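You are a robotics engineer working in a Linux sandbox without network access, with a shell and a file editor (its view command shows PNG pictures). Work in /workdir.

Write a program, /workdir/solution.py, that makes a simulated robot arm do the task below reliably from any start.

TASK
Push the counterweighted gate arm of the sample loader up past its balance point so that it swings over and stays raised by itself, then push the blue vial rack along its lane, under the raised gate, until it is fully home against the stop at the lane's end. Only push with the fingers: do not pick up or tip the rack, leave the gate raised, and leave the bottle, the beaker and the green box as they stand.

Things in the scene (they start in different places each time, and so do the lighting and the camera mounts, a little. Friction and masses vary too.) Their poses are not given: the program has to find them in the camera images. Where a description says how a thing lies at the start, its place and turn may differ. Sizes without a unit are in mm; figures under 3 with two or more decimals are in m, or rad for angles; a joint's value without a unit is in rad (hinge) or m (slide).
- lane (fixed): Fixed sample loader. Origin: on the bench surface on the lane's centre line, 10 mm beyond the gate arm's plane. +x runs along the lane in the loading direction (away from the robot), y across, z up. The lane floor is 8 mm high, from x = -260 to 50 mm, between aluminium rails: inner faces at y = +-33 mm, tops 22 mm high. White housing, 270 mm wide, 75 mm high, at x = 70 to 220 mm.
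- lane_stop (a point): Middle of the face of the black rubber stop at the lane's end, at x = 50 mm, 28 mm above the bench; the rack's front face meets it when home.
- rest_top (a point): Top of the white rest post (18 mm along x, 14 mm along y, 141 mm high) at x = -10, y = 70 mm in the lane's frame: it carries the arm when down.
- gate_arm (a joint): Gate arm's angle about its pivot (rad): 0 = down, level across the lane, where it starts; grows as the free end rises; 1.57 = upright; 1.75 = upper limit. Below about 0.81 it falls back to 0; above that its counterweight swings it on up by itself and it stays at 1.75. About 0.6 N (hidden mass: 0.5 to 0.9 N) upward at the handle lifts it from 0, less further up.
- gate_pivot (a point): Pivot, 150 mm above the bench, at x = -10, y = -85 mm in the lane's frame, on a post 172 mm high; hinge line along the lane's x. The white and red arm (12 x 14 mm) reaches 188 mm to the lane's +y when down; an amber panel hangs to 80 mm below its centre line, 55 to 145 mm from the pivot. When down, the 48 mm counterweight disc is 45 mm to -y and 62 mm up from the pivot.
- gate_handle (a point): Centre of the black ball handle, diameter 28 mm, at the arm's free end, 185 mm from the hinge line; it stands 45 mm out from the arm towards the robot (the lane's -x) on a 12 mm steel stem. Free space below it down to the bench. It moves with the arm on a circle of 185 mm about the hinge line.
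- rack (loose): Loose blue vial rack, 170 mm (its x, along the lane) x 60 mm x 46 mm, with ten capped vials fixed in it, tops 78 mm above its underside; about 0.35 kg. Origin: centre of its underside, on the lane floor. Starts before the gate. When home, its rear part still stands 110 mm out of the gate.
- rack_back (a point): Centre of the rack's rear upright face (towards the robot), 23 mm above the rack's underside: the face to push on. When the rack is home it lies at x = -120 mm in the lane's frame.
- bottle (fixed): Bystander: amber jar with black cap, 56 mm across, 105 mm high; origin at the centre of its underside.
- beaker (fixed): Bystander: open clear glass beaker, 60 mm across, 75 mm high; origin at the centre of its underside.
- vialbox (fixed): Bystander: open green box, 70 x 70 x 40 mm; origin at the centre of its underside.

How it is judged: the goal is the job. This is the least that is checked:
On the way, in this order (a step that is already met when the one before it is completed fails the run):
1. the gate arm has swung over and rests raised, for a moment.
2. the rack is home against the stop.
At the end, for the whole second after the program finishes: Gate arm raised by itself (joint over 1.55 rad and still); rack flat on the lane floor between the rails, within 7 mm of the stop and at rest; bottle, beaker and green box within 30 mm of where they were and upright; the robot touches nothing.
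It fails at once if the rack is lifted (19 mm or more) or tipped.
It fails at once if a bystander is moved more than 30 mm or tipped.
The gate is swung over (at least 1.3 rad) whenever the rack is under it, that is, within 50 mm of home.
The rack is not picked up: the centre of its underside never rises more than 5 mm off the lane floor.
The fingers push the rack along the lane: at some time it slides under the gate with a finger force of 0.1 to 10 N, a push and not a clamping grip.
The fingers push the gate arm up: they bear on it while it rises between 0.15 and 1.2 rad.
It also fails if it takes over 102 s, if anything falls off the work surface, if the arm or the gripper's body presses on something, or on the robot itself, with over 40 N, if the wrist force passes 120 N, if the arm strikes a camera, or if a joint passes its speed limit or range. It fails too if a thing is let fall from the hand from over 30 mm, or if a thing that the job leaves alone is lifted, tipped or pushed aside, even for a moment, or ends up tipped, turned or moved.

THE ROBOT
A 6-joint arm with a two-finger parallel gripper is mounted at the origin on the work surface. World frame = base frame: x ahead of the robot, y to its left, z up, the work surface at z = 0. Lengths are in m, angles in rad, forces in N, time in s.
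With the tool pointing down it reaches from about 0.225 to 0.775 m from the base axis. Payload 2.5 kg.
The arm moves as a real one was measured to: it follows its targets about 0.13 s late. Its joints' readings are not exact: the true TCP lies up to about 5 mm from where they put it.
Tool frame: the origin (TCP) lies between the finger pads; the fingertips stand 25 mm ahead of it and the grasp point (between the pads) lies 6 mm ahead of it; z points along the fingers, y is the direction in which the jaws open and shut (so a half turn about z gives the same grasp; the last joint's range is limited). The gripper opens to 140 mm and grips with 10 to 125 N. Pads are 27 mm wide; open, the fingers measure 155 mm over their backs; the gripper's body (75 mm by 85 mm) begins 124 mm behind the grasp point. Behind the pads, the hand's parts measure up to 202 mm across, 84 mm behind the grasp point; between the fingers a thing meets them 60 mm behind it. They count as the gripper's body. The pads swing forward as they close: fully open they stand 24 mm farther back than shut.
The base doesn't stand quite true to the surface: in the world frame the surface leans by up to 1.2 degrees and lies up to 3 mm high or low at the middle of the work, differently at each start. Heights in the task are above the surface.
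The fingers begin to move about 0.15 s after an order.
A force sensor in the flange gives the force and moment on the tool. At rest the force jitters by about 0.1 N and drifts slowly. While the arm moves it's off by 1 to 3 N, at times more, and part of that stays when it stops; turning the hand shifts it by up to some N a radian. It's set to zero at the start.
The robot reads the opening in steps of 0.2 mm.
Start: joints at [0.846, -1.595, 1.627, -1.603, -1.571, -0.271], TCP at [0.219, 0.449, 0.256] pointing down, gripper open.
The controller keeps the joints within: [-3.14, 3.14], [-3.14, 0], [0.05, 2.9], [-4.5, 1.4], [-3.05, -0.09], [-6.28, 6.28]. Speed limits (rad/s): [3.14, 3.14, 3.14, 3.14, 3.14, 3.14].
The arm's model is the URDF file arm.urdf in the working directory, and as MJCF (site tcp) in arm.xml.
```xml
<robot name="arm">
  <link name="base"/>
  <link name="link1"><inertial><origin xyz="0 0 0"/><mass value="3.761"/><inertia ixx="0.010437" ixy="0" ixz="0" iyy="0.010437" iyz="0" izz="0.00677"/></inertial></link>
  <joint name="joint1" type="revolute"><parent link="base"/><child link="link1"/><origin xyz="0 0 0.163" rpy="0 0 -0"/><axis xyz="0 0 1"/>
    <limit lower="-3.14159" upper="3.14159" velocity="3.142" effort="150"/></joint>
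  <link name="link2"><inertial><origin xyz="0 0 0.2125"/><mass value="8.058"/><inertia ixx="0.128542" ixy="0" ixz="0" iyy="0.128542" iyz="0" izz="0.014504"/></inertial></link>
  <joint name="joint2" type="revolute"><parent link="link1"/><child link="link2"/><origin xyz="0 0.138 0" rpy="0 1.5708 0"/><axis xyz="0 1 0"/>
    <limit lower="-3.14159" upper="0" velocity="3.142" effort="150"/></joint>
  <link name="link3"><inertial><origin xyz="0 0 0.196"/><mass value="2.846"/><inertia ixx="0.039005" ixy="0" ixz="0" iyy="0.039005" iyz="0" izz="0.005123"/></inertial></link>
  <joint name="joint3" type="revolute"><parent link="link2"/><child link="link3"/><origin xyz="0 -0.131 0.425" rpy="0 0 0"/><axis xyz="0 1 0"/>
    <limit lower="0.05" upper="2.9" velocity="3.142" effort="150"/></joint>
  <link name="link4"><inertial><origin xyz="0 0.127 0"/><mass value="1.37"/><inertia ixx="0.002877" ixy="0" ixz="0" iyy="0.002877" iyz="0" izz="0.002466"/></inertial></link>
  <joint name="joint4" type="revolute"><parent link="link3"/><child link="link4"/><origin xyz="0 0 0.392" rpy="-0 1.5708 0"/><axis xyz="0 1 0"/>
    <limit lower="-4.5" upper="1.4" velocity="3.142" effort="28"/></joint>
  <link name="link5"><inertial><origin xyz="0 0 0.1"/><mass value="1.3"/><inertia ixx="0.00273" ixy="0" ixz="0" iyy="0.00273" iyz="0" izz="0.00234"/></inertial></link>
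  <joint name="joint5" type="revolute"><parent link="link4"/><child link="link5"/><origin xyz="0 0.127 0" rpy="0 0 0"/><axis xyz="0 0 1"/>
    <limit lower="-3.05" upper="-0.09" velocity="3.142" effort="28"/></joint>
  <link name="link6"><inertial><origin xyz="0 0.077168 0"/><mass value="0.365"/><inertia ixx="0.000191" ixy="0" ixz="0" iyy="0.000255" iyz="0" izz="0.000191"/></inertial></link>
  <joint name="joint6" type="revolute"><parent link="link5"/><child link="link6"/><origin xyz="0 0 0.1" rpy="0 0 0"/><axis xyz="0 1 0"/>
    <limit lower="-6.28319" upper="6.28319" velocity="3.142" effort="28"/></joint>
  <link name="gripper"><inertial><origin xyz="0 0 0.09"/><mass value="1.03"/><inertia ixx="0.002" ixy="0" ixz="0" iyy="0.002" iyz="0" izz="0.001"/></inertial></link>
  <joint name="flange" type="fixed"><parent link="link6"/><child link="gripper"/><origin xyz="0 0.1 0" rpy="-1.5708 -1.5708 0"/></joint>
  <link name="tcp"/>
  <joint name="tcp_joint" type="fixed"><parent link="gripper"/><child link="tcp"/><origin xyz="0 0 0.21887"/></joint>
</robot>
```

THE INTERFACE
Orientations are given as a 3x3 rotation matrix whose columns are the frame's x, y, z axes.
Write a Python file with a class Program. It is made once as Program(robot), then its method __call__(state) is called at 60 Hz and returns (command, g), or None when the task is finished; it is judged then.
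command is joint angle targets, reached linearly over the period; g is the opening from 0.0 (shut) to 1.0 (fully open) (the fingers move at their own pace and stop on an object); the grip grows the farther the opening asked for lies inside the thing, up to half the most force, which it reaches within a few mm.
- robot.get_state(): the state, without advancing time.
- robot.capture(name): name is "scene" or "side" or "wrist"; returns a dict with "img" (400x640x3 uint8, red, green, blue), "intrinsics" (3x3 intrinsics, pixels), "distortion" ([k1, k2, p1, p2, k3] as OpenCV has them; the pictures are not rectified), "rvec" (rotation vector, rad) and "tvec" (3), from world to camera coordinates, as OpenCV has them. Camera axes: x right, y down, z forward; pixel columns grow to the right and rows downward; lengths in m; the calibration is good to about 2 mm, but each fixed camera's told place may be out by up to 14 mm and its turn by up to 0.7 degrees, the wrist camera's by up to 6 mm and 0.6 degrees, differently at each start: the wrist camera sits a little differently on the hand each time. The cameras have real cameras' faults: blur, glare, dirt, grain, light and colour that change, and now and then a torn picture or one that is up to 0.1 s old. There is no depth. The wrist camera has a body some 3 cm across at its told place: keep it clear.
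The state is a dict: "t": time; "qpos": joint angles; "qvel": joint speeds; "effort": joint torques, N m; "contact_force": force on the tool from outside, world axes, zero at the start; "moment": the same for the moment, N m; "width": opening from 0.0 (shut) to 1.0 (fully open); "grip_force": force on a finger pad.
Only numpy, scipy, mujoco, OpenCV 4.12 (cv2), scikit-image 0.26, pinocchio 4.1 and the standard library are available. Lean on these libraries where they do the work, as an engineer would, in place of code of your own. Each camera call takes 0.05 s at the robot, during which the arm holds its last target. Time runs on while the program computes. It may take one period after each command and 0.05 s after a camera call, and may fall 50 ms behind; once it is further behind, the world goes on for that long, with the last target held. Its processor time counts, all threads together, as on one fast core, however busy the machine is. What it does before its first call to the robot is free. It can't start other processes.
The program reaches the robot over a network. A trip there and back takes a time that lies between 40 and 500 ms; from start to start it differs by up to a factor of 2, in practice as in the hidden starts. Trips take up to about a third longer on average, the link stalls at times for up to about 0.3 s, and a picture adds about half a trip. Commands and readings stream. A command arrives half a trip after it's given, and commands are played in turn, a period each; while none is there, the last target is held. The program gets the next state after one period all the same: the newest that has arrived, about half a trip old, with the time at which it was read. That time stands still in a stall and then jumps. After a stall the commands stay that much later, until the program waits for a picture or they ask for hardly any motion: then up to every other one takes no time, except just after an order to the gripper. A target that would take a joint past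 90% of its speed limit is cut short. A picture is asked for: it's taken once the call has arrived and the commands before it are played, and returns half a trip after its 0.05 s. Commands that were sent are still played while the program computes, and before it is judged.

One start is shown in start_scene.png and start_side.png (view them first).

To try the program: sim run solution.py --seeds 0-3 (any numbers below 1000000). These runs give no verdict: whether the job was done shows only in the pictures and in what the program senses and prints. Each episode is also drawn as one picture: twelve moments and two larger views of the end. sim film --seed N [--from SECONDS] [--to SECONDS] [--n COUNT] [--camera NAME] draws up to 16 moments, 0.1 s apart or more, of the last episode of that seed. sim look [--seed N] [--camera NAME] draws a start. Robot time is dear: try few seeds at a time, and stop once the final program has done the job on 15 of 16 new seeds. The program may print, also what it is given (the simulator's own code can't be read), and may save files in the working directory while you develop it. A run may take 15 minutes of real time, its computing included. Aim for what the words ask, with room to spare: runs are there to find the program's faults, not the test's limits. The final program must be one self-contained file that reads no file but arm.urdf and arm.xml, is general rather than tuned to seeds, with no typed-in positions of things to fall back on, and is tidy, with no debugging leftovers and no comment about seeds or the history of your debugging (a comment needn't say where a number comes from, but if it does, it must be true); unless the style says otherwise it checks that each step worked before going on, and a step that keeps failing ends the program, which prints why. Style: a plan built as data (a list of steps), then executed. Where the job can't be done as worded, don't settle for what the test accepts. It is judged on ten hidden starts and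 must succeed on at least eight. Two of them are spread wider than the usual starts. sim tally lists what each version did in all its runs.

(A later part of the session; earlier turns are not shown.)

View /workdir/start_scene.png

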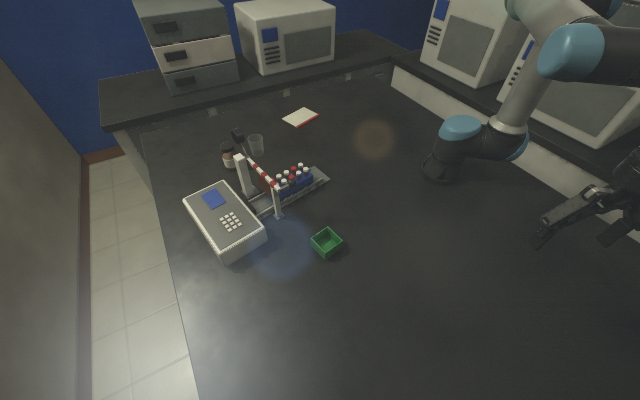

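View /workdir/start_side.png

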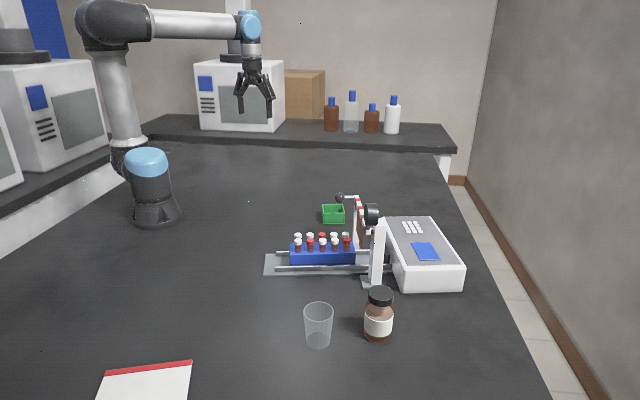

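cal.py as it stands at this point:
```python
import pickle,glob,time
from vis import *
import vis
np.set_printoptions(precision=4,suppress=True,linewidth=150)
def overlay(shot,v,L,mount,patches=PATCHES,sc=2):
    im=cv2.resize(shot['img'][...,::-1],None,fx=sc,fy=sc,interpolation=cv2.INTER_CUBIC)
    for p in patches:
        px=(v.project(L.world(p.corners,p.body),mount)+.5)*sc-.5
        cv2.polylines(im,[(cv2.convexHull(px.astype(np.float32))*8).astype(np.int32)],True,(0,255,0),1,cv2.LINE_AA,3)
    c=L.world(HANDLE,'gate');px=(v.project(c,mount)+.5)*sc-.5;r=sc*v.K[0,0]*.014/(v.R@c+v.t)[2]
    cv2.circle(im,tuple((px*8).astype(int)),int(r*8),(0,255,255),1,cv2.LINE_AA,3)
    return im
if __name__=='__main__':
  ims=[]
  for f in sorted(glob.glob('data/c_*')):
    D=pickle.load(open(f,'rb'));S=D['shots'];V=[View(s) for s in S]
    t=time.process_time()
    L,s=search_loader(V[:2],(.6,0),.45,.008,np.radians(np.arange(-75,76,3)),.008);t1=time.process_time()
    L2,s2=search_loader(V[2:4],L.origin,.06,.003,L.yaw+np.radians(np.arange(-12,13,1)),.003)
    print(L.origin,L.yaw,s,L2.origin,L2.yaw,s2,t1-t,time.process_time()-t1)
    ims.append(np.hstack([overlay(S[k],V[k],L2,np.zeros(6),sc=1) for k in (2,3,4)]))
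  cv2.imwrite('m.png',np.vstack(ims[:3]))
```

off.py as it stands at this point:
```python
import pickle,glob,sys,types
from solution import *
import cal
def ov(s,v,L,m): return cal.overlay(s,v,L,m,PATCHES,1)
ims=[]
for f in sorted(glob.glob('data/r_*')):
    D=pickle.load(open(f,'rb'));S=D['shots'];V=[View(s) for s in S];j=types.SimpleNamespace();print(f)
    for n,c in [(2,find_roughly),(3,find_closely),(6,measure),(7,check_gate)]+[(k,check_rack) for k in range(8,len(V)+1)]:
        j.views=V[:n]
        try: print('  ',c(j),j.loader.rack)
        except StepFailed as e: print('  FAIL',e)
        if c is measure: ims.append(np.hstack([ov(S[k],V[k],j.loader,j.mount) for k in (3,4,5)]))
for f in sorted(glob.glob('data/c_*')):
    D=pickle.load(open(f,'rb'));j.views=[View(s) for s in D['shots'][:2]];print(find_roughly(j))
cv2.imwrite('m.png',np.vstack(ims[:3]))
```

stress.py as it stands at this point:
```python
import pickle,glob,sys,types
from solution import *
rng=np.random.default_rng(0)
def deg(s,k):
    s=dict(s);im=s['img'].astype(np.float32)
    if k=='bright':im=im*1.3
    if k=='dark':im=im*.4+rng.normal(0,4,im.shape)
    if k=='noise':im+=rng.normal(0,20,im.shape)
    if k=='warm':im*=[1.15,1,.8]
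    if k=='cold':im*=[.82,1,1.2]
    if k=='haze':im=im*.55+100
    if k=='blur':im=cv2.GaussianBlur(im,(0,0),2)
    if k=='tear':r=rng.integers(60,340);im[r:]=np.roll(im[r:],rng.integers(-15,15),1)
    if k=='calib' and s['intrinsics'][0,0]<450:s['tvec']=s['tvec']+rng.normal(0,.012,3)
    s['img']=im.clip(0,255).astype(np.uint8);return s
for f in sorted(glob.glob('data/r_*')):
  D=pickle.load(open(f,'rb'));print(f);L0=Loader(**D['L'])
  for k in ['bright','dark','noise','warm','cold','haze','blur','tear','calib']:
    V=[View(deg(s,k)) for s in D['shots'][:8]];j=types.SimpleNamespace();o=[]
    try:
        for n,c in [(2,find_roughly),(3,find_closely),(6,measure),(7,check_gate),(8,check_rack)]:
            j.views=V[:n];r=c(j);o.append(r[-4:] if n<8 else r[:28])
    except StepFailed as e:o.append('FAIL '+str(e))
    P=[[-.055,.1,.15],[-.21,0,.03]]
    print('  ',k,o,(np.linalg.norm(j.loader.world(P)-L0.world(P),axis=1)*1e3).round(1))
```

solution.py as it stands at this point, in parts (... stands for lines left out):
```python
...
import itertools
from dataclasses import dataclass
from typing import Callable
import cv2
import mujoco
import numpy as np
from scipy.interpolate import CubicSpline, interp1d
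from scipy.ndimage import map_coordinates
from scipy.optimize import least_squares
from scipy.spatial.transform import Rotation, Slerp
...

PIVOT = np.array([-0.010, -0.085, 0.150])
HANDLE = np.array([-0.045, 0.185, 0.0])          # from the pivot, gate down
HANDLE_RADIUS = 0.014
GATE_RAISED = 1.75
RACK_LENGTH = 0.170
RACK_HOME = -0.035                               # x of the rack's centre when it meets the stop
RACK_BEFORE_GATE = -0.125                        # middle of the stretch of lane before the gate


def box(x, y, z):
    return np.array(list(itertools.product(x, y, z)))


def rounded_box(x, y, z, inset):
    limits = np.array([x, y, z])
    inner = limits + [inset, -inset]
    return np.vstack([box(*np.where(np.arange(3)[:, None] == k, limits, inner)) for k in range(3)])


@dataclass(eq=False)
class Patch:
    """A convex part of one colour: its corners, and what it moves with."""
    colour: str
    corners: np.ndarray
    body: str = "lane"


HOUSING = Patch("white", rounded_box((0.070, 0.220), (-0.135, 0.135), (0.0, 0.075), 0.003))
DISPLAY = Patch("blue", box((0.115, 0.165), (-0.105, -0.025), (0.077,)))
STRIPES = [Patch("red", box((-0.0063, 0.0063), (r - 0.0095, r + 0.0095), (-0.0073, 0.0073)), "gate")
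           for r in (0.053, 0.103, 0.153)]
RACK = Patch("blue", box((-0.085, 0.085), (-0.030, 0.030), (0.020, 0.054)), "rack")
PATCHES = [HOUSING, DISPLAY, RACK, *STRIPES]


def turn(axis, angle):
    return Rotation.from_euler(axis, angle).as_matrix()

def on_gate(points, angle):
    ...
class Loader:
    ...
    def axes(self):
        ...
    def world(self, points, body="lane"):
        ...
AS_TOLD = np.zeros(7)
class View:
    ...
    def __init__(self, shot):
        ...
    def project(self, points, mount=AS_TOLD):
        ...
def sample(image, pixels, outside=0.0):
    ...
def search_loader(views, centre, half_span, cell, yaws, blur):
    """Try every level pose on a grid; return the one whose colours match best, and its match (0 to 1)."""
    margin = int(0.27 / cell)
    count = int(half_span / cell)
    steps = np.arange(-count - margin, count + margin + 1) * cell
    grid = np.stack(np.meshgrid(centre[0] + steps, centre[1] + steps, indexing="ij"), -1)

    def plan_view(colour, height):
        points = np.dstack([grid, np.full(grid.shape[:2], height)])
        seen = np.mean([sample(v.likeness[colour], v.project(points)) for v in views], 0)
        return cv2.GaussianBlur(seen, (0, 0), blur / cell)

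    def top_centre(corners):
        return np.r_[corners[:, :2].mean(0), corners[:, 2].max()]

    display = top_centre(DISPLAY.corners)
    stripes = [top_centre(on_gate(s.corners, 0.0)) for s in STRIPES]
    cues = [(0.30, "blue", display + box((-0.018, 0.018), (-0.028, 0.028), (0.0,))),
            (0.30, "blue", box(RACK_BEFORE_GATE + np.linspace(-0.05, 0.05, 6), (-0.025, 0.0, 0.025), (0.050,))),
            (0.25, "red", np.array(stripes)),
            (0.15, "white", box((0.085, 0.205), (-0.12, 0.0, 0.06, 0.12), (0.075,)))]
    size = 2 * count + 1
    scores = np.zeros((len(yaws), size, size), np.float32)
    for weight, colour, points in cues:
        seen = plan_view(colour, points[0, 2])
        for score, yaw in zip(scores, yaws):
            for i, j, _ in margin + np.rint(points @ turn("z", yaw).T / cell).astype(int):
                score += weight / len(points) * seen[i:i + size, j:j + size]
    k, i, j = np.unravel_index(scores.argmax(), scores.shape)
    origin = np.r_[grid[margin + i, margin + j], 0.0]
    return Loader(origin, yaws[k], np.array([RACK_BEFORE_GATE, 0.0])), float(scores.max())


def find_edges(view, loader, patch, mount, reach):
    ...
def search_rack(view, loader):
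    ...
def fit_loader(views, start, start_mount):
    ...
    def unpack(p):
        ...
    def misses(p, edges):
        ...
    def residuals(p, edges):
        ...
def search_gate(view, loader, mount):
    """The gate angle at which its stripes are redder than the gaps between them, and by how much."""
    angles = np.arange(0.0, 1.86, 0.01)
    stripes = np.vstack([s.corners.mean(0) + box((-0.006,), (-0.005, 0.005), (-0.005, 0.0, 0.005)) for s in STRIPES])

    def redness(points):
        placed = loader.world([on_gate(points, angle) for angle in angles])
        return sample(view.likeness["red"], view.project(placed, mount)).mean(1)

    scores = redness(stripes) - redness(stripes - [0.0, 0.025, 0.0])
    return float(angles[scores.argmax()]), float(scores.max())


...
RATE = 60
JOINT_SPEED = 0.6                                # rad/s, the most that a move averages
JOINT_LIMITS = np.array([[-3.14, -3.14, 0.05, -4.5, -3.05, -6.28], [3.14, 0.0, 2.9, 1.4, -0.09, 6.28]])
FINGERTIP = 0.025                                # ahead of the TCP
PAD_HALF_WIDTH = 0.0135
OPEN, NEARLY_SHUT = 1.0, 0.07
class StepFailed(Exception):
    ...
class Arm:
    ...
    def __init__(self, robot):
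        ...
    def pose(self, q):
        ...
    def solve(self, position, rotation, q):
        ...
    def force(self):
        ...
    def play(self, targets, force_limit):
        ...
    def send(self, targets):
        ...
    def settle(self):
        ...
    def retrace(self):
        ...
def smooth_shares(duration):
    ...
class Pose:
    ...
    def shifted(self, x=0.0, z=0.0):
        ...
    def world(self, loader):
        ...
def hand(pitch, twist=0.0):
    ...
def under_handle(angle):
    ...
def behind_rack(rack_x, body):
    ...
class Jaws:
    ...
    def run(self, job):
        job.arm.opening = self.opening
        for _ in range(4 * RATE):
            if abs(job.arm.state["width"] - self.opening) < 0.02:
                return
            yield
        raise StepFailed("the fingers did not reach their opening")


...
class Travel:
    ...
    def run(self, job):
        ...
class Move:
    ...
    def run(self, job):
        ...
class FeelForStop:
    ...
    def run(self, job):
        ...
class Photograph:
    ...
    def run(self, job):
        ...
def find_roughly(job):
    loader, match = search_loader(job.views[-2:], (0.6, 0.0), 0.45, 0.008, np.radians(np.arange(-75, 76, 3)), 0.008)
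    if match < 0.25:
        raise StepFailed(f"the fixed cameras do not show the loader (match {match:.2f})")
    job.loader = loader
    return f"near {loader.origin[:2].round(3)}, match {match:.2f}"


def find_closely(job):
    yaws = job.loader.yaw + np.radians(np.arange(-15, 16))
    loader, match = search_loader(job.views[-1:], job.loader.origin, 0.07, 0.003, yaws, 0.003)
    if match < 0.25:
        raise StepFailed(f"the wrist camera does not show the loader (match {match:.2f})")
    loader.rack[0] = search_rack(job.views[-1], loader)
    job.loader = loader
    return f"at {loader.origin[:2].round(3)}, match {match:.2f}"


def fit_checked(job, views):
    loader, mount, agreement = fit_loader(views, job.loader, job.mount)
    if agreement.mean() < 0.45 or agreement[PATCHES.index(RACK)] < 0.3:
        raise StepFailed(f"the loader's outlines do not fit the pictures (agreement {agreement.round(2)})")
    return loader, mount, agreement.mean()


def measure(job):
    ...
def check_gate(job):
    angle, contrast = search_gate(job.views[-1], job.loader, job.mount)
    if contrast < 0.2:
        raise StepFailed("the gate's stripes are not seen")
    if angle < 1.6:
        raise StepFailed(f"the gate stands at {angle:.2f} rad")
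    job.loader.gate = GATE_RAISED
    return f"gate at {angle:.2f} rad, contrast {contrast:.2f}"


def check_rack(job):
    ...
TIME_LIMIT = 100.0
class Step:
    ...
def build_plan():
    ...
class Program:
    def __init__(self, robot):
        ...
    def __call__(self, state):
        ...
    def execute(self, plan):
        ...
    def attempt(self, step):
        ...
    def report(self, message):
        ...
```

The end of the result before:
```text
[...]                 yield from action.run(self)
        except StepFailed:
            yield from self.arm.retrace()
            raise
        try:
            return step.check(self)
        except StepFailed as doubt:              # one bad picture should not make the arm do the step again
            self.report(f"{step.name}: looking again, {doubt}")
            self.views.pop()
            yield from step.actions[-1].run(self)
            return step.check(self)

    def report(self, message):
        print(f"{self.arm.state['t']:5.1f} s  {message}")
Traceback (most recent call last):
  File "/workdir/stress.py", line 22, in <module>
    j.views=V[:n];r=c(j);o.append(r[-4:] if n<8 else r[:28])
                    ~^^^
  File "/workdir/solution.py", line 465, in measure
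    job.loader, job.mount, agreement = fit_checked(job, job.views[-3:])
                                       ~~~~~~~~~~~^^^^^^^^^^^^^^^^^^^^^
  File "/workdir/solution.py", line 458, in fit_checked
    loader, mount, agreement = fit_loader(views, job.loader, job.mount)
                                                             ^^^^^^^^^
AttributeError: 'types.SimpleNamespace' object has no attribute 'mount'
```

```bash
cd /workdir; python - <<'E'
s=open('solution.py').read()
s=s.replace("# middle of the stretch of lane before the gate","# where along the lane the coarse search looks for blue")
s=s.replace("        job.arm.opening = self.opening\n","        job.arm.opening = self.opening\n        job.arm.trail = [job.arm.target]         # the way here may not be free at the new opening\n")
s=s.replace("DISPLAY = Patch","# The display and the stripes were measured in wrist-camera pictures.\nDISPLAY = Patch")
s=s.replace('RACK = Patch("blue", box((-0.085, 0.085), (-0.030, 0.030), (0.020, 0.054)), "rack")','RACK = Patch("blue", box((-0.085, 0.085), (-0.030, 0.030), (0.020, 0.054)), "rack")   # what the rails leave visible')
open('solution.py','w').write(s)
E
sed -i 's/SimpleNamespace()/SimpleNamespace(mount=AS_TOLD)/' stress.py; python stress.py | grep -E "FAIL|0.5[0-9];|data"; sim run solution.py --seeds 100-103
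```

```text
data/r_0.617_-0.153.pkl
   dark ['0.52', '0.85', '0.63', '0.86', 'gap -0.4 mm, agreement 0.59;'] [0.4 0.6]
   tear ['0.58', '0.90', '0.72', '0.98', "FAIL the loader's outlines do not fit the pictures (agreement [0.53 0.9  0.33 0.21 0.27 0.3 ])"] [2.8 4.2]
data/r_0.659_0.053.pkl
   dark ['0.43', '0.81', '0.71', '0.69', 'gap -1.0 mm, agreement 0.56;'] [0.6 0.8]
data/r_0.671_0.047.pkl
   bright ['0.65', '0.28', "FAIL the loader's outlines do not fit the pictures (agreement [0.24 0.18 0.24 0.35 0.3  0.2 ])"] [5.9 3.5]
   dark ['0.58', '0.47', '0.48', '0.94', "FAIL the loader's outlines do not fit the pictures (agreement [0.71 0.   0.29 0.47 0.43 0.68])"] [0.7 1. ]
   warm ['0.66', '0.51', '0.60', '0.97', 'gap -0.6 mm, agreement 0.59;'] [0.8 0.7]
   cold ['0.66', '0.40', '0.75', '0.98', 'FAIL the rack is -13 mm from the stop'] [0.7 0.8]
   haze ['0.47', '0.39', '0.65', '0.74', 'gap -1.7 mm, agreement 0.57;'] [0.9 0.8]
data/r_0.672_-0.003.pkl
data/r_0.690_-0.001.pkl
seed 100: ran (53.88 s, 0.61 s of it while the program computed)
  peaks (forces smoothed over 0.04 s; joint_speed as a share of its limit): {'wrist_N': 11.92, 'joint_speed': 0.35}
  printed:
      0.8 s  find the loader: done, near [ 0.656 -0.016], match 0.55
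      3.9 s  look at it from above: done, at [ 0.656 -0.007], match 0.89
     12.8 s  measure it: done, origin [662.  -7.  -0.] mm, yaw -0.191, rack at x = -0.110, agreement 0.85
     29.3 s  swing the gate up: done, gate at 1.75 rad, contrast 0.95
     51.8 s  push the rack home: done, gap 0.4 mm, agreement 0.67; gate at 1.75 rad, contrast 0.96
seed 101: ran (55.86 s, 0.65 s of it while the program computed)
  peaks (forces smoothed over 0.04 s; joint_speed as a share of its limit): {'wrist_N': 14.26, 'joint_speed': 0.36}
  printed:
      0.8 s  find the loader: done, near [ 0.664 -0.128], match 0.51
      4.5 s  look at it from above: done, at [ 0.655 -0.134], match 0.92
     13.5 s  measure it: done, origin [ 658. -137.    1.] mm, yaw 0.038, rack at x = -0.123, agreement 0.82
     30.2 s  swing the gate up: done, gate at 1.77 rad, contrast 1.00
     53.8 s  push the rack home: done, gap 0.2 mm, agreement 0.68; gate at 1.77 rad, contrast 0.99
seed 102: ran (2.89 s)
  peaks (forces smoothed over 0.04 s; joint_speed as a share of its limit): {'wrist_N': 0.03, 'joint_speed': 0.0}
  printed:
      0.7 s  find the loader: done, near [ 1.048 -0.224], match 0.51
      1.2 s  look at it from above: failed, the arm cannot reach [ 1.007 -0.337  0.38 ]
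      1.3 s  look at it from above: failed, the arm cannot reach [ 1.007 -0.337  0.38 ]
      1.4 s  look at it from above: failed, the arm cannot reach [ 1.007 -0.337  0.38 ]
      1.4 s  giving up: no attempts left to look at it from above
seed 103: ran (57.62 s, 0.62 s of it while the program computed)
  peaks (forces smoothed over 0.04 s; joint_speed as a share of its limit): {'wrist_N': 16.02, 'joint_speed': 0.36}
  printed:
      0.8 s  find the loader: done, near [ 0.64  -0.024], match 0.64
      4.7 s  look at it from above: done, at [ 0.643 -0.027], match 0.88
     14.5 s  measure it: done, origin [648. -25.  -1.] mm, yaw 0.141, rack at x = -0.111, agreement 0.83
     32.0 s  swing the gate up: done, gate at 1.76 rad, contrast 1.00
     55.4 s  push the rack home: done, gap -0.2 mm, agreement 0.67; gate at 1.76 rad, contrast 0.99
seed 100 drawn, picture: /workdir/pics/film_18_100.png
seed 101 drawn, picture: /workdir/pics/film_18_101.png
seed 102 drawn, picture: /workdir/pics/film_18_102.png
seed 103 drawn, picture: /workdir/pics/film_18_103.png
4 run
```

```bash
cd /workdir; cat > snap.py <<'E'
import pickle,numpy as np
class Program:
    def __init__(s,r):
        S=[r.capture(n) for n in ('scene','side')]
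        pickle.dump(dict(shots=S),open('data/s_%.4f.pkl'%S[0]['tvec'][0],'wb'))
    def __call__(s,st):return None
E
sim run snap.py --seeds 102 | head -2; python -c "
import pickle,glob,cv2,numpy as np
S=pickle.load(open(glob.glob('data/s_*')[0],'rb'))['shots'];cv2.imwrite('m.png',np.hstack([s['img'] for s in S])[...,::-1])"
```

View /workdir/m.png

```text
seed 102: ran (2.03 s)
  peaks (forces smoothed over 0.04 s; joint_speed as a share of its limit): {'wrist_N': 0.02, 'joint_speed': 0.0}
```

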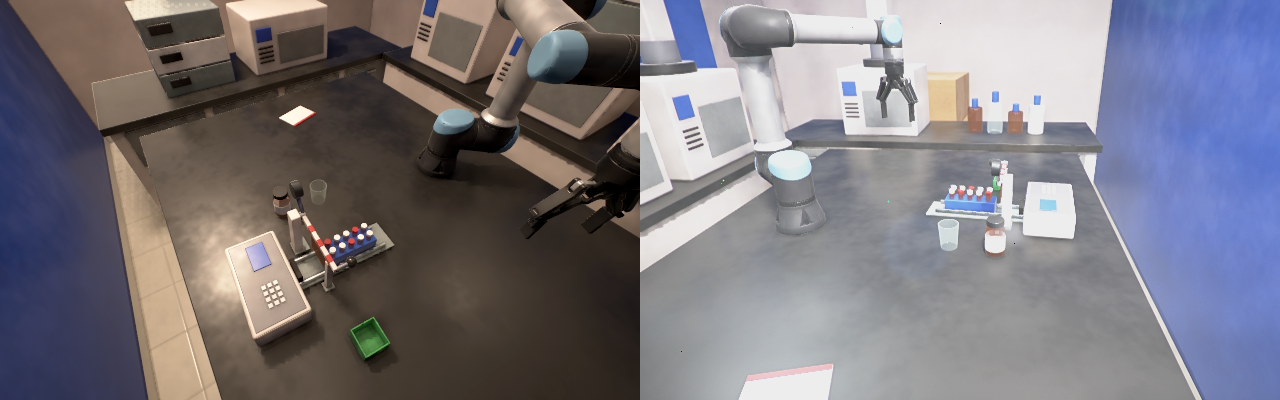

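```bash
cd /workdir; python - <<'E'
s=open('solution.py').read()
s=s.replace("margin = int(0.27 / cell)","margin = int(0.30 / cell)")
a=s.index("    cues = [(0.30");b=s.index("    size = 2 * count")
s=s[:a]+'''    rack = np.array([RACK_BEFORE_GATE, 0.0, 0.050])
    ring = np.array([(np.cos(a), np.sin(a), 0.0) for a in np.arange(12) * np.pi / 6])
    cues = [(0.30, "blue", display + box((-0.018, 0.018), (-0.028, 0.028), (0.0,))),
            (0.30, "blue", rack + box(np.linspace(-0.05, 0.05, 6), (-0.025, 0.0, 0.025), (0.0,))),
            (-0.60, "blue", display + 0.10 * ring),   # blue all round is a wall, not the loader
            (-0.60, "blue", rack + 0.14 * ring),
            (0.25, "red", np.array(stripes)),
            (0.15, "white", box((0.085, 0.205), (-0.12, 0.0, 0.06, 0.12), (0.075,)))]
'''+s[b:]
s=s.replace("and its match (0 to 1)","and its match (1 at best)").replace("(0.6, 0.0), 0.45,","(0.5, 0.0), 0.45,")
open('solution.py','w').write(s)
E
for s in $(seq 200 223); do a=$(sim look --seed $s --camera scene | cut -d' ' -f2); b=$(sim look --seed $s --camera side| cut -d' ' -f2); cp $a data/l_${s}_scene.png; cp $b data/l_${s}_side.png; done
cat > coarse.py <<'E'
import pickle,glob,re
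src=open('solution.py').read().replace("    origin = np.r_[grid[margin + i","    global SEC;m=scores.max(0).copy();m[max(i-12,0):i+13,max(j-12,0):j+13]=-1;SEC=m.max()\n    origin = np.r_[grid[margin + i")
exec(src)
import cal
def go(S,n):
    V=[View(s) for s in S];L,s=search_loader(V,(.5,0),.45,.008,np.radians(np.arange(-75,76,3)),.008);print(n,L.origin[:2],round(L.yaw,2),round(s,2),'runner-up',round(SEC,2))
    return cv2.resize(cal.overlay(S[0],V[0],L,AS_TOLD,PATCHES,1)[100:380,140:460],None,fx=1,fy=1)
for f in sorted(glob.glob('data/[cs]_*pkl')):
    S=pickle.load(open(f,'rb'))['shots'][:2];go(S,f)
S=pickle.load(open('data/c_0.690_-0.003.pkl','rb'))['shots'][:2]
ims=[go([dict(s,img=cv2.imread(f'data/l_{k}_{n}.png')[...,::-1].copy()) for s,n in zip(S,('scene','side'))],k) for k in range(200,224)]
cv2.imwrite('m.png',np.vstack([np.hstack(ims[i:i+6]) for i in range(0,24,6)]))
E
python coarse.py; python stress.py | grep -E "FAIL|data|haze"
```

View /workdir/m.png

```text
data/c_0.629_-0.134.pkl [ 0.62  -0.144] -0.05 0.53 runner-up 0.26
data/c_0.648_-0.026.pkl [ 0.644 -0.024] -0.1 0.51 runner-up 0.26
data/c_0.660_0.076.pkl [0.652 0.064] -0.1 0.47 runner-up 0.26
data/c_0.667_0.041.pkl [0.66 0.04] -0.21 0.61 runner-up 0.29
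data/c_0.679_0.015.pkl [0.676 0.008] 0.16 0.47 runner-up 0.25
data/c_0.690_-0.003.pkl [0.684 0.   ] -0.21 0.67 runner-up 0.31
data/s_0.4683.pkl [0.652 0.128] -0.05 0.43 runner-up 0.24
200 [0.572 0.088] -0.05 0.37 runner-up 0.25
201 [0.636 0.008] 0.1 0.44 runner-up 0.25
202 [ 0.604 -0.048] 0.1 0.5 runner-up 0.24
203 [ 0.628 -0.072] -0.1 0.5 runner-up 0.28
204 [0.612 0.112] -0.1 0.47 runner-up 0.24
205 [ 0.628 -0.168] -0.16 0.47 runner-up 0.31
206 [ 0.604 -0.072] 0.05 0.39 runner-up 0.25
207 [ 0.644 -0.008] 0.05 0.48 runner-up 0.25
208 [0.604 0.04 ] 0.31 0.32 runner-up 0.24
209 [ 0.644 -0.032] -0.21 0.53 runner-up 0.28
210 [ 0.668 -0.032] 0.1 0.59 runner-up 0.28
211 [0.62 0.08] -0.05 0.59 runner-up 0.29
212 [ 0.652 -0.08 ] 0.1 0.49 runner-up 0.27
213 [0.604 0.16 ] -0.05 0.56 runner-up 0.25
214 [ 0.628 -0.112] 0.1 0.42 runner-up 0.26
215 [ 0.628 -0.136] 0.16 0.57 runner-up 0.27
216 [ 0.62  -0.048] 0.05 0.46 runner-up 0.25
217 [ 0.636 -0.056] 0.1 0.43 runner-up 0.27
218 [0.684 0.04 ] -0.05 0.43 runner-up 0.25
219 [ 0.588 -0.168] 0.26 0.4 runner-up 0.22
220 [0.612 0.   ] 0.1 0.55 runner-up 0.28
221 [ 0.572 -0.08 ] 0.1 0.47 runner-up 0.23
222 [0.628 0.112] 0.16 0.56 runner-up 0.3
223 [0.588 0.064] 0.1 0.44 runner-up 0.21
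data/r_0.617_-0.153.pkl
   haze ['0.40', '0.69', '0.66', '0.57', 'gap -0.5 mm, agreement 0.65;'] [0.1 0.1]
   tear ['0.52', '0.87', '0.72', '0.98', "FAIL the loader's outlines do not fit the pictures (agreement [0.53 0.9  0.33 0.21 0.23 0.3 ])"] [2.8 4.2]
data/r_0.659_0.053.pkl
   haze ['0.35', '0.64', '0.70', '0.49', 'gap -0.7 mm, agreement 0.62;'] [0.2 0.3]
data/r_0.671_0.047.pkl
   bright ['0.60', '0.26', "FAIL the loader's outlines do not fit the pictures (agreement [0.23 0.19 0.31 0.34 0.3  0.19])"] [7.5 5.3]
   dark ['0.54', '0.44', '0.48', '0.95', "FAIL the loader's outlines do not fit the pictures (agreement [0.71 0.   0.29 0.47 0.43 0.68])"] [0.7 0.9]
   cold ['0.61', '0.37', '0.75', '0.98', 'FAIL the rack is -13 mm from the stop'] [0.7 0.8]
   haze ['0.45', '0.37', '0.66', '0.74', 'gap -1.7 mm, agreement 0.57;'] [0.9 0.7]
data/r_0.672_-0.003.pkl
   haze ['0.37', '0.60', '0.77', '0.46', 'gap 0.4 mm, agreement 0.66; '] [0.1 0.1]
data/r_0.690_-0.001.pkl
   haze ['0.48', '0.71', '0.76', '0.69', 'gap 0.1 mm, agreement 0.67; '] [0.3 0.5]
```

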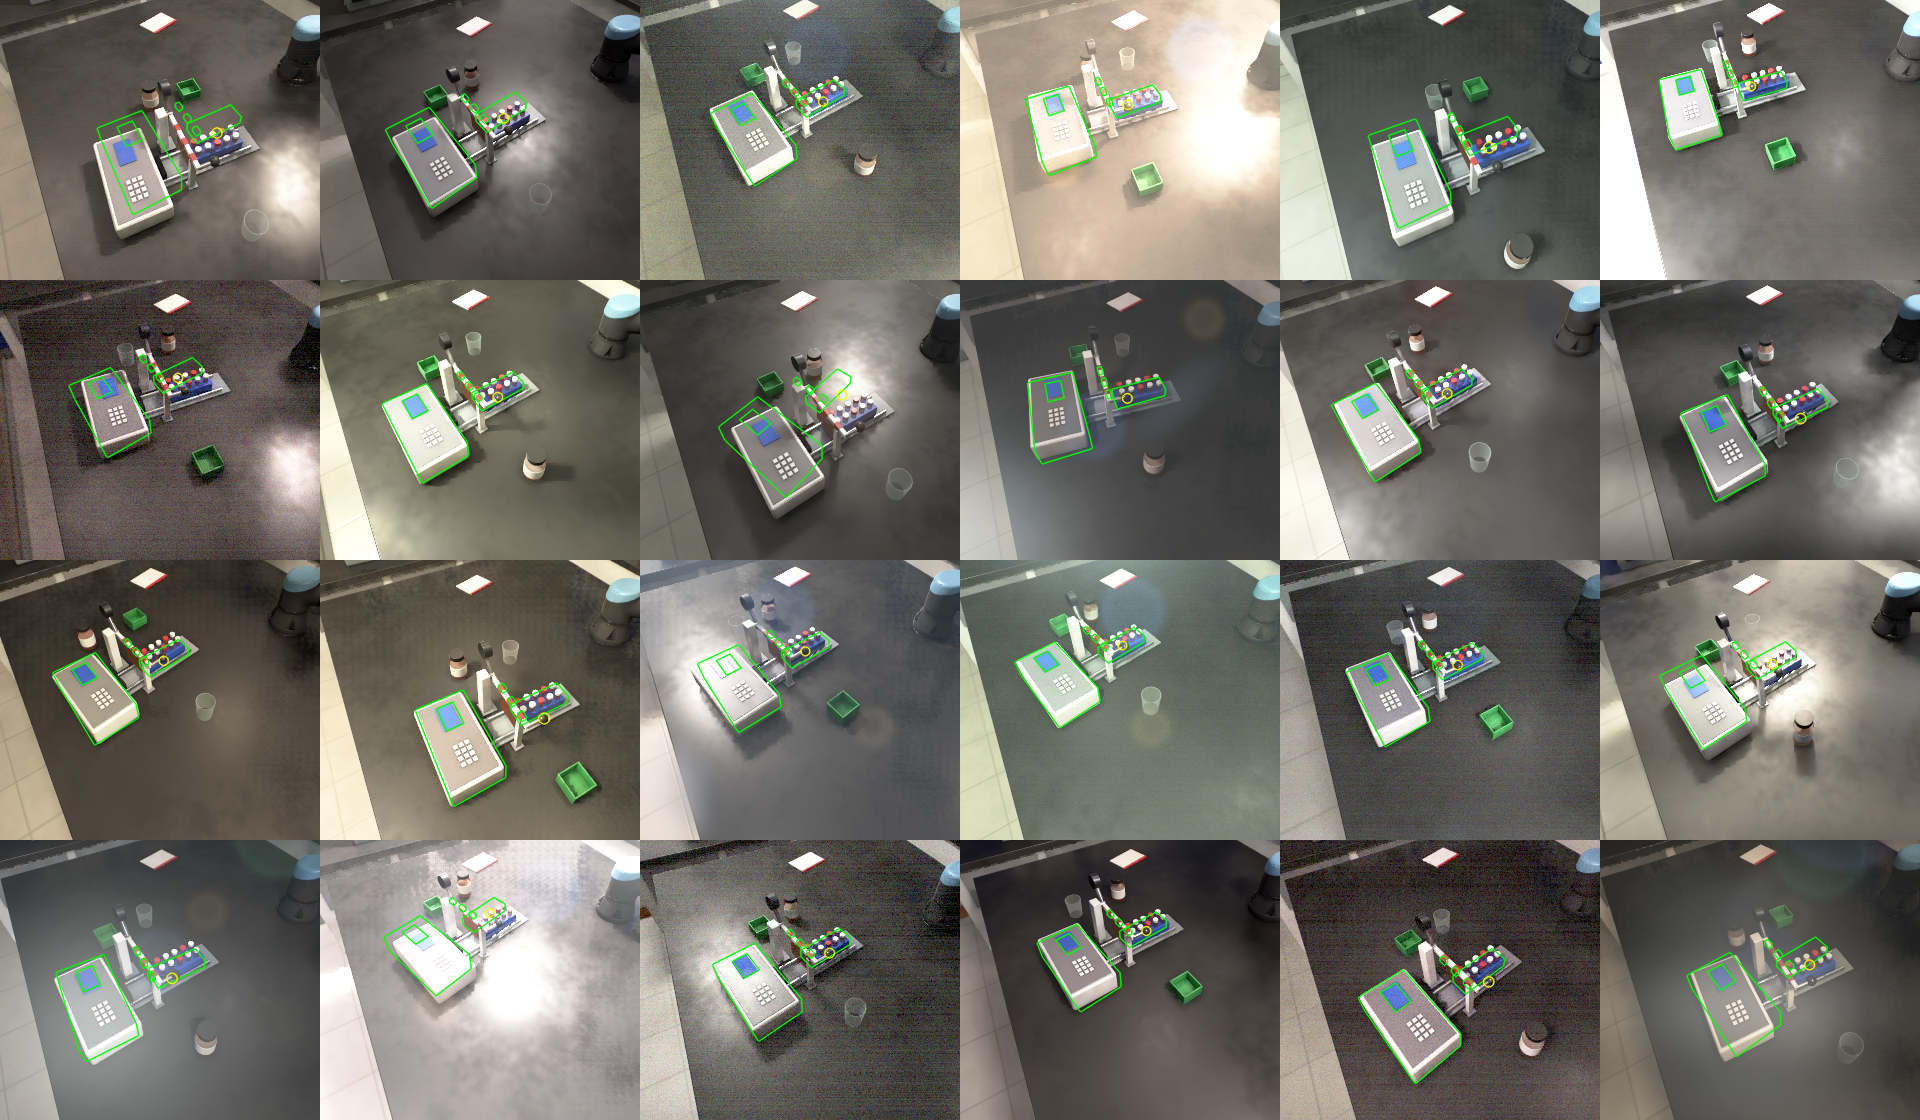

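```bash
cd /workdir; sed -i 's/np.arange(-15, 16))/np.arange(-25, 26))/; s/job.loader.origin, 0.07, 0.003/job.loader.origin, 0.10, 0.003/; s/match < 0.25/match < 0.2/' solution.py; sed -i 's/SimpleNamespace()/SimpleNamespace(mount=AS_TOLD)/' off.py; python off.py | grep -c FAIL; sim run solution.py --seeds 102; sim run solution.py --seeds 300-303
```

```text
0
seed 102: ran (50.73 s, 0.59 s of it while the program computed)
  peaks (forces smoothed over 0.04 s; joint_speed as a share of its limit): {'wrist_N': 11.67, 'joint_speed': 0.35}
  printed:
      0.7 s  find the loader: done, near [0.652 0.128], match 0.43
      3.1 s  look at it from above: done, at [0.664 0.128], match 0.79
     11.3 s  measure it: done, origin [660. 129.  -2.] mm, yaw -0.082, rack at x = -0.117, agreement 0.62
     27.4 s  swing the gate up: done, gate at 1.76 rad, contrast 0.30
     48.9 s  push the rack home: done, gap 0.6 mm, agreement 0.48; gate at 1.76 rad, contrast 0.29
seed 102 drawn, picture: /workdir/pics/film_20_102.png
1 run
seed 300: ran (51.44 s, 0.6 s of it while the program computed)
  peaks (forces smoothed over 0.04 s; joint_speed as a share of its limit): {'wrist_N': 10.58, 'joint_speed': 0.35}
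  printed:
      0.7 s  find the loader: done, near [ 0.636 -0.008], match 0.64
      3.6 s  look at it from above: done, at [ 0.63  -0.026], match 0.84
     12.0 s  measure it: done, origin [634. -20.   0.] mm, yaw -0.105, rack at x = -0.114, agreement 0.80
     27.9 s  swing the gate up: done, gate at 1.76 rad, contrast 0.93
     49.6 s  push the rack home: done, gap 0.7 mm, agreement 0.67; gate at 1.76 rad, contrast 0.93
seed 301: ran (51.15 s, 0.62 s of it while the program computed)
  peaks (forces smoothed over 0.04 s; joint_speed as a share of its limit): {'wrist_N': 12.14, 'joint_speed': 0.35}
  printed:
      0.7 s  find the loader: done, near [0.66  0.048], match 0.48
      3.7 s  look at it from above: done, at [0.657 0.042], match 0.85
     11.8 s  measure it: done, origin [660.  39.  -2.] mm, yaw 0.167, rack at x = -0.112, agreement 0.74
     27.6 s  swing the gate up: done, gate at 1.76 rad, contrast 0.83
     49.2 s  push the rack home: done, gap 0.2 mm, agreement 0.65; gate at 1.76 rad, contrast 0.84
seed 302: ran (53.63 s, 0.58 s of it while the program computed)
  peaks (forces smoothed over 0.04 s; joint_speed as a share of its limit): {'wrist_N': 11.23, 'joint_speed': 0.35}
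  printed:
      0.7 s  find the loader: done, near [0.644 0.016], match 0.51
      3.9 s  look at it from above: done, at [0.638 0.007], match 0.87
     12.4 s  measure it: done, origin [645.   7.  -0.] mm, yaw 0.015, rack at x = -0.125, agreement 0.83
     28.7 s  swing the gate up: done, gate at 1.76 rad, contrast 0.99
     51.7 s  push the rack home: done, gap 0.5 mm, agreement 0.68; gate at 1.76 rad, contrast 0.99
seed 303: ran (52.59 s, 0.63 s of it while the program computed)
  peaks (forces smoothed over 0.04 s; joint_speed as a share of its limit): {'wrist_N': 11.24, 'joint_speed': 0.36}
  printed:
      0.8 s  find the loader: done, near [ 0.668 -0.008], match 0.60
      3.9 s  look at it from above: done, at [0.674 0.001], match 0.85
     12.6 s  measure it: done, origin [674.   5.   0.] mm, yaw -0.093, rack at x = -0.114, agreement 0.68
     29.2 s  swing the gate up: done, gate at 1.75 rad, contrast 0.93
     50.5 s  push the rack home: done, gap -0.2 mm, agreement 0.65; gate at 1.75 rad, contrast 0.93
seed 300 drawn, picture: /workdir/pics/film_24_300.png
seed 301 drawn, picture: /workdir/pics/film_24_301.png
seed 302 drawn, picture: /workdir/pics/film_24_302.png
seed 303 drawn, picture: /workdir/pics/film_24_303.png
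4 run
```

View /workdir/pics/film_20_102.png

```bash
cd /workdir; cat solution.py wrap.txt > dev.py; sim run dev.py --seeds 102 | tail -5; python - <<'E'
import pickle,glob
from solution import *
import cal
f=glob.glob('data/r_0.66*_0.12*')[0];D=pickle.load(open(f,'rb'));L=Loader(**D['L']);rows=[]
for k in (5,7):
    s=D['shots'][k];v=View(s);L.gate=1.75*(k==7)
    g=lambda a:cv2.cvtColor(np.clip(a,0,255).astype(np.uint8),cv2.COLOR_GRAY2BGR)
    rows.append(np.hstack([s['img'][...,::-1],g(v.maps['red']*4+60),g(v.maps['blue']*2+60)]))
cv2.imwrite('m.png',np.vstack(rows));print(fit_loader([v],L,D['m'])[2])
for p in STRIPES:
    u=v.project(L.world(p.corners.mean(0),'gate'),D['m']).astype(int);print(s['img'][u[1],u[0]])
E
```

View /workdir/m.png

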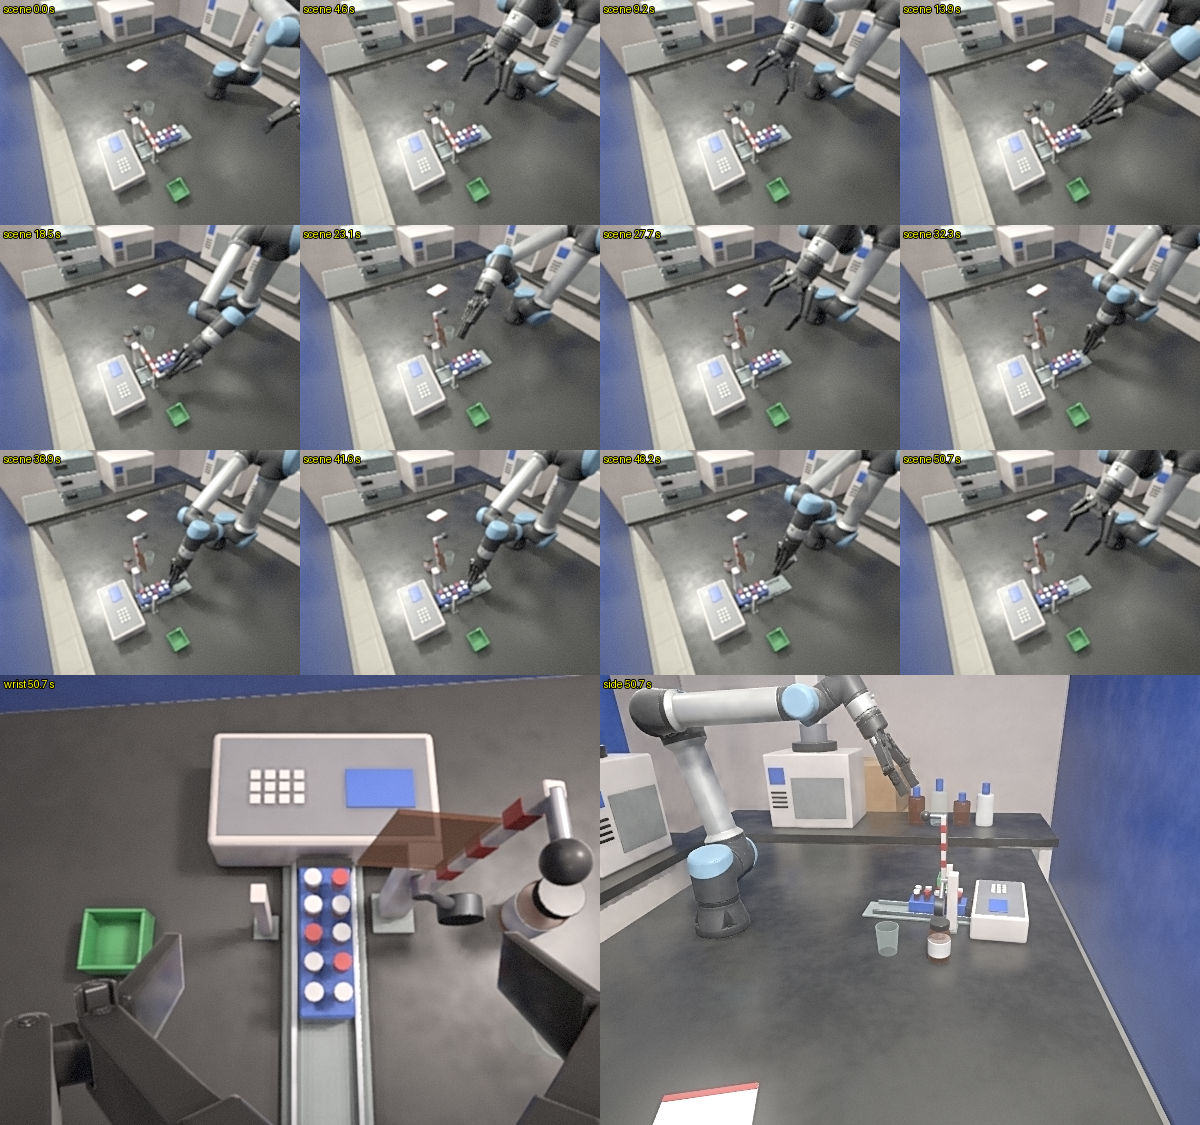

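```text
     27.4 s  swing the gate up: done, gate at 1.76 rad, contrast 0.30
     48.9 s  push the rack home: done, gap 0.6 mm, agreement 0.48; gate at 1.76 rad, contrast 0.29
    data/r_0.660_0.129.pkl Loader(origin=array([ 0.66020496,  0.12937851, -0.00151572]), yaw=np.float64(-0.08237717881711493), rack=array([-0.03559556, -0.00096558]), lean=array([-0.00225953, -0.00481784]), gate=1.75) [-0.0002 -0.0037  0.0021  0.0034  0.0031 -0.0016 -0.0059]
seed 102 drawn, picture: /workdir/pics/film_25_102.png
1 run
[0.5593 1.     0.8431 0.     0.     0.4815]
[101  84  83]
[98 82 79]
[95 65 62]
```

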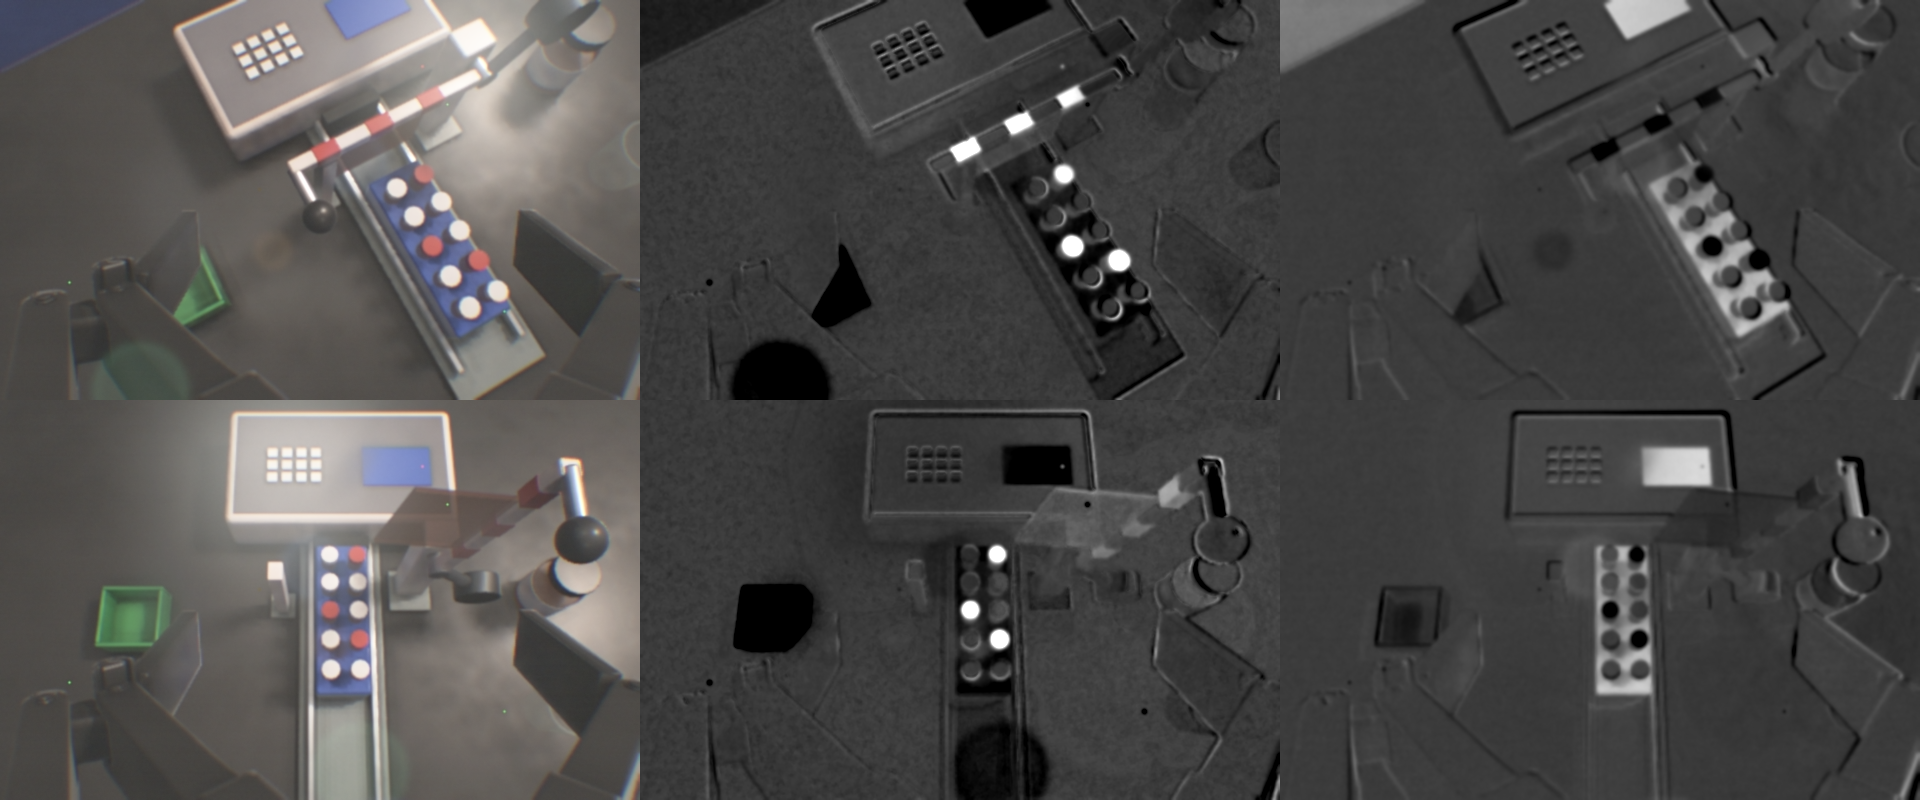

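```bash
cd /workdir; python - <<'E'
s=open('solution.py').read()
a=s.index("    stripes = np.vstack([s.corners.mean(0)");b=s.index("    return float(angles[scores")
s=s[:a]+'''    spots = box((-0.006,), (-0.005, 0.005), (-0.005, 0.0, 0.005))
    stripes = np.array([s.corners.mean(0) + spots for s in STRIPES])

    def redness(points):
        placed = loader.world([on_gate(points, angle) for angle in angles])
        return sample(view.likeness["red"], view.project(placed, mount)).mean(2)

    contrasts = redness(stripes) - redness(stripes - [0.0, 0.025, 0.0])
    scores = np.median(contrasts, 1)             # one red vial cap must not pass for the stripes
'''+s[b:]
s=s.replace("contrast < 0.2:","contrast < 0.08:")
s=s.replace('''    if agreement.mean() < 0.45 or''','''    best_seen = np.sort(agreement)[-3:].mean()   # shade or glare may hide the other patches
    if best_seen < 0.55 or''').replace("return loader, mount, agreement.mean()","return loader, mount, best_seen")
open('solution.py','w').write(s)
E
python stress.py | grep -E -A9 "0.660" ; python stress.py | grep -E "FAIL|data"; python - <<'E'
import pickle,glob
src=open('solution.py').read().replace("    return float(angles[scores.argmax()])","    print('  raised %.2f  between %.2f  down %.2f'%(scores[160:].max(),scores[25:145].max(),scores[:25].max()))\n    return float(angles[scores.argmax()])")
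exec(src)
for f in sorted(glob.glob('data/r_*')):
    D=pickle.load(open(f,'rb'));print(f)
    for k in (3,6,7):search_gate(View(D['shots'][k]),Loader(**D['L']),D['m'])
E
```

```text
data/r_0.660_0.129.pkl
   bright ['0.36', '0.76', '0.75', '0.36', 'gap 0.2 mm, agreement 0.79; '] [0.4 0.3]
   dark ['0.37', '0.61', "FAIL the loader's outlines do not fit the pictures (agreement [0.5  0.83 0.29 0.53 0.57 0.42])"] [4.4 6.1]
   noise ['0.40', '0.75', '0.74', '0.31', 'gap 0.8 mm, agreement 0.71; '] [0.9 1.9]
   warm ['0.43', '0.79', '0.74', '0.31', 'gap 0.8 mm, agreement 0.77; '] [0.1 0.1]
   cold ['0.39', '0.79', '0.74', '0.31', 'gap 0.5 mm, agreement 0.81; '] [0.1 0.1]
   haze ['0.29', '0.48', '0.66', '0.12', 'gap 0.8 mm, agreement 0.71; '] [1.  1.6]
   blur ['0.41', '0.77', '0.72', '0.27', 'gap 0.6 mm, agreement 0.77; '] [0.7 1. ]
   tear ['0.39', '0.78', '0.66', '0.29', 'gap 0.3 mm, agreement 0.75; '] [0.4 0.6]
   calib ['0.34', '0.79', '0.74', '0.32', 'gap 0.6 mm, agreement 0.80; '] [0. 0.]
data/r_0.617_-0.153.pkl
data/r_0.659_0.053.pkl
data/r_0.660_0.129.pkl
   dark ['0.37', '0.61', "FAIL the loader's outlines do not fit the pictures (agreement [0.5  0.83 0.29 0.53 0.57 0.42])"] [4.4 6.1]
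data/r_0.671_0.047.pkl
   bright ['0.60', '0.26', "FAIL the loader's outlines do not fit the pictures (agreement [0.23 0.19 0.31 0.34 0.3  0.19])"] [7.5 5.3]
   cold ['0.61', '0.37', '0.83', '1.00', 'FAIL the rack is -13 mm from the stop'] [0.7 0.8]
data/r_0.672_-0.003.pkl
data/r_0.690_-0.001.pkl
data/r_0.617_-0.153.pkl
  raised -0.00  between 0.97  down 1.00
  raised 0.99  between 0.07  down 0.01
  raised 1.00  between 0.06  down -0.00
data/r_0.659_0.053.pkl
  raised 0.00  between 0.94  down 1.00
  raised 0.91  between 0.05  down 0.00
  raised 0.91  between 0.04  down -0.00
data/r_0.660_0.129.pkl
  raised -0.01  between 0.84  down 0.94
  raised 0.32  between 0.04  down 0.00
  raised 0.26  between 0.02  down 0.00
data/r_0.671_0.047.pkl
  raised 0.01  between 0.31  down 0.41
  raised 0.99  between 0.11  down 0.00
  raised 0.99  between 0.12  down 0.00
data/r_0.672_-0.003.pkl
  raised 0.03  between 0.86  down 1.00
  raised 0.95  between 0.06  down 0.00
  raised 0.97  between 0.08  down 0.02
data/r_0.690_-0.001.pkl
  raised 0.00  between 0.92  down 1.00
  raised 0.98  between 0.13  down 0.01
  raised 0.98  between 0.13  down 0.02
```

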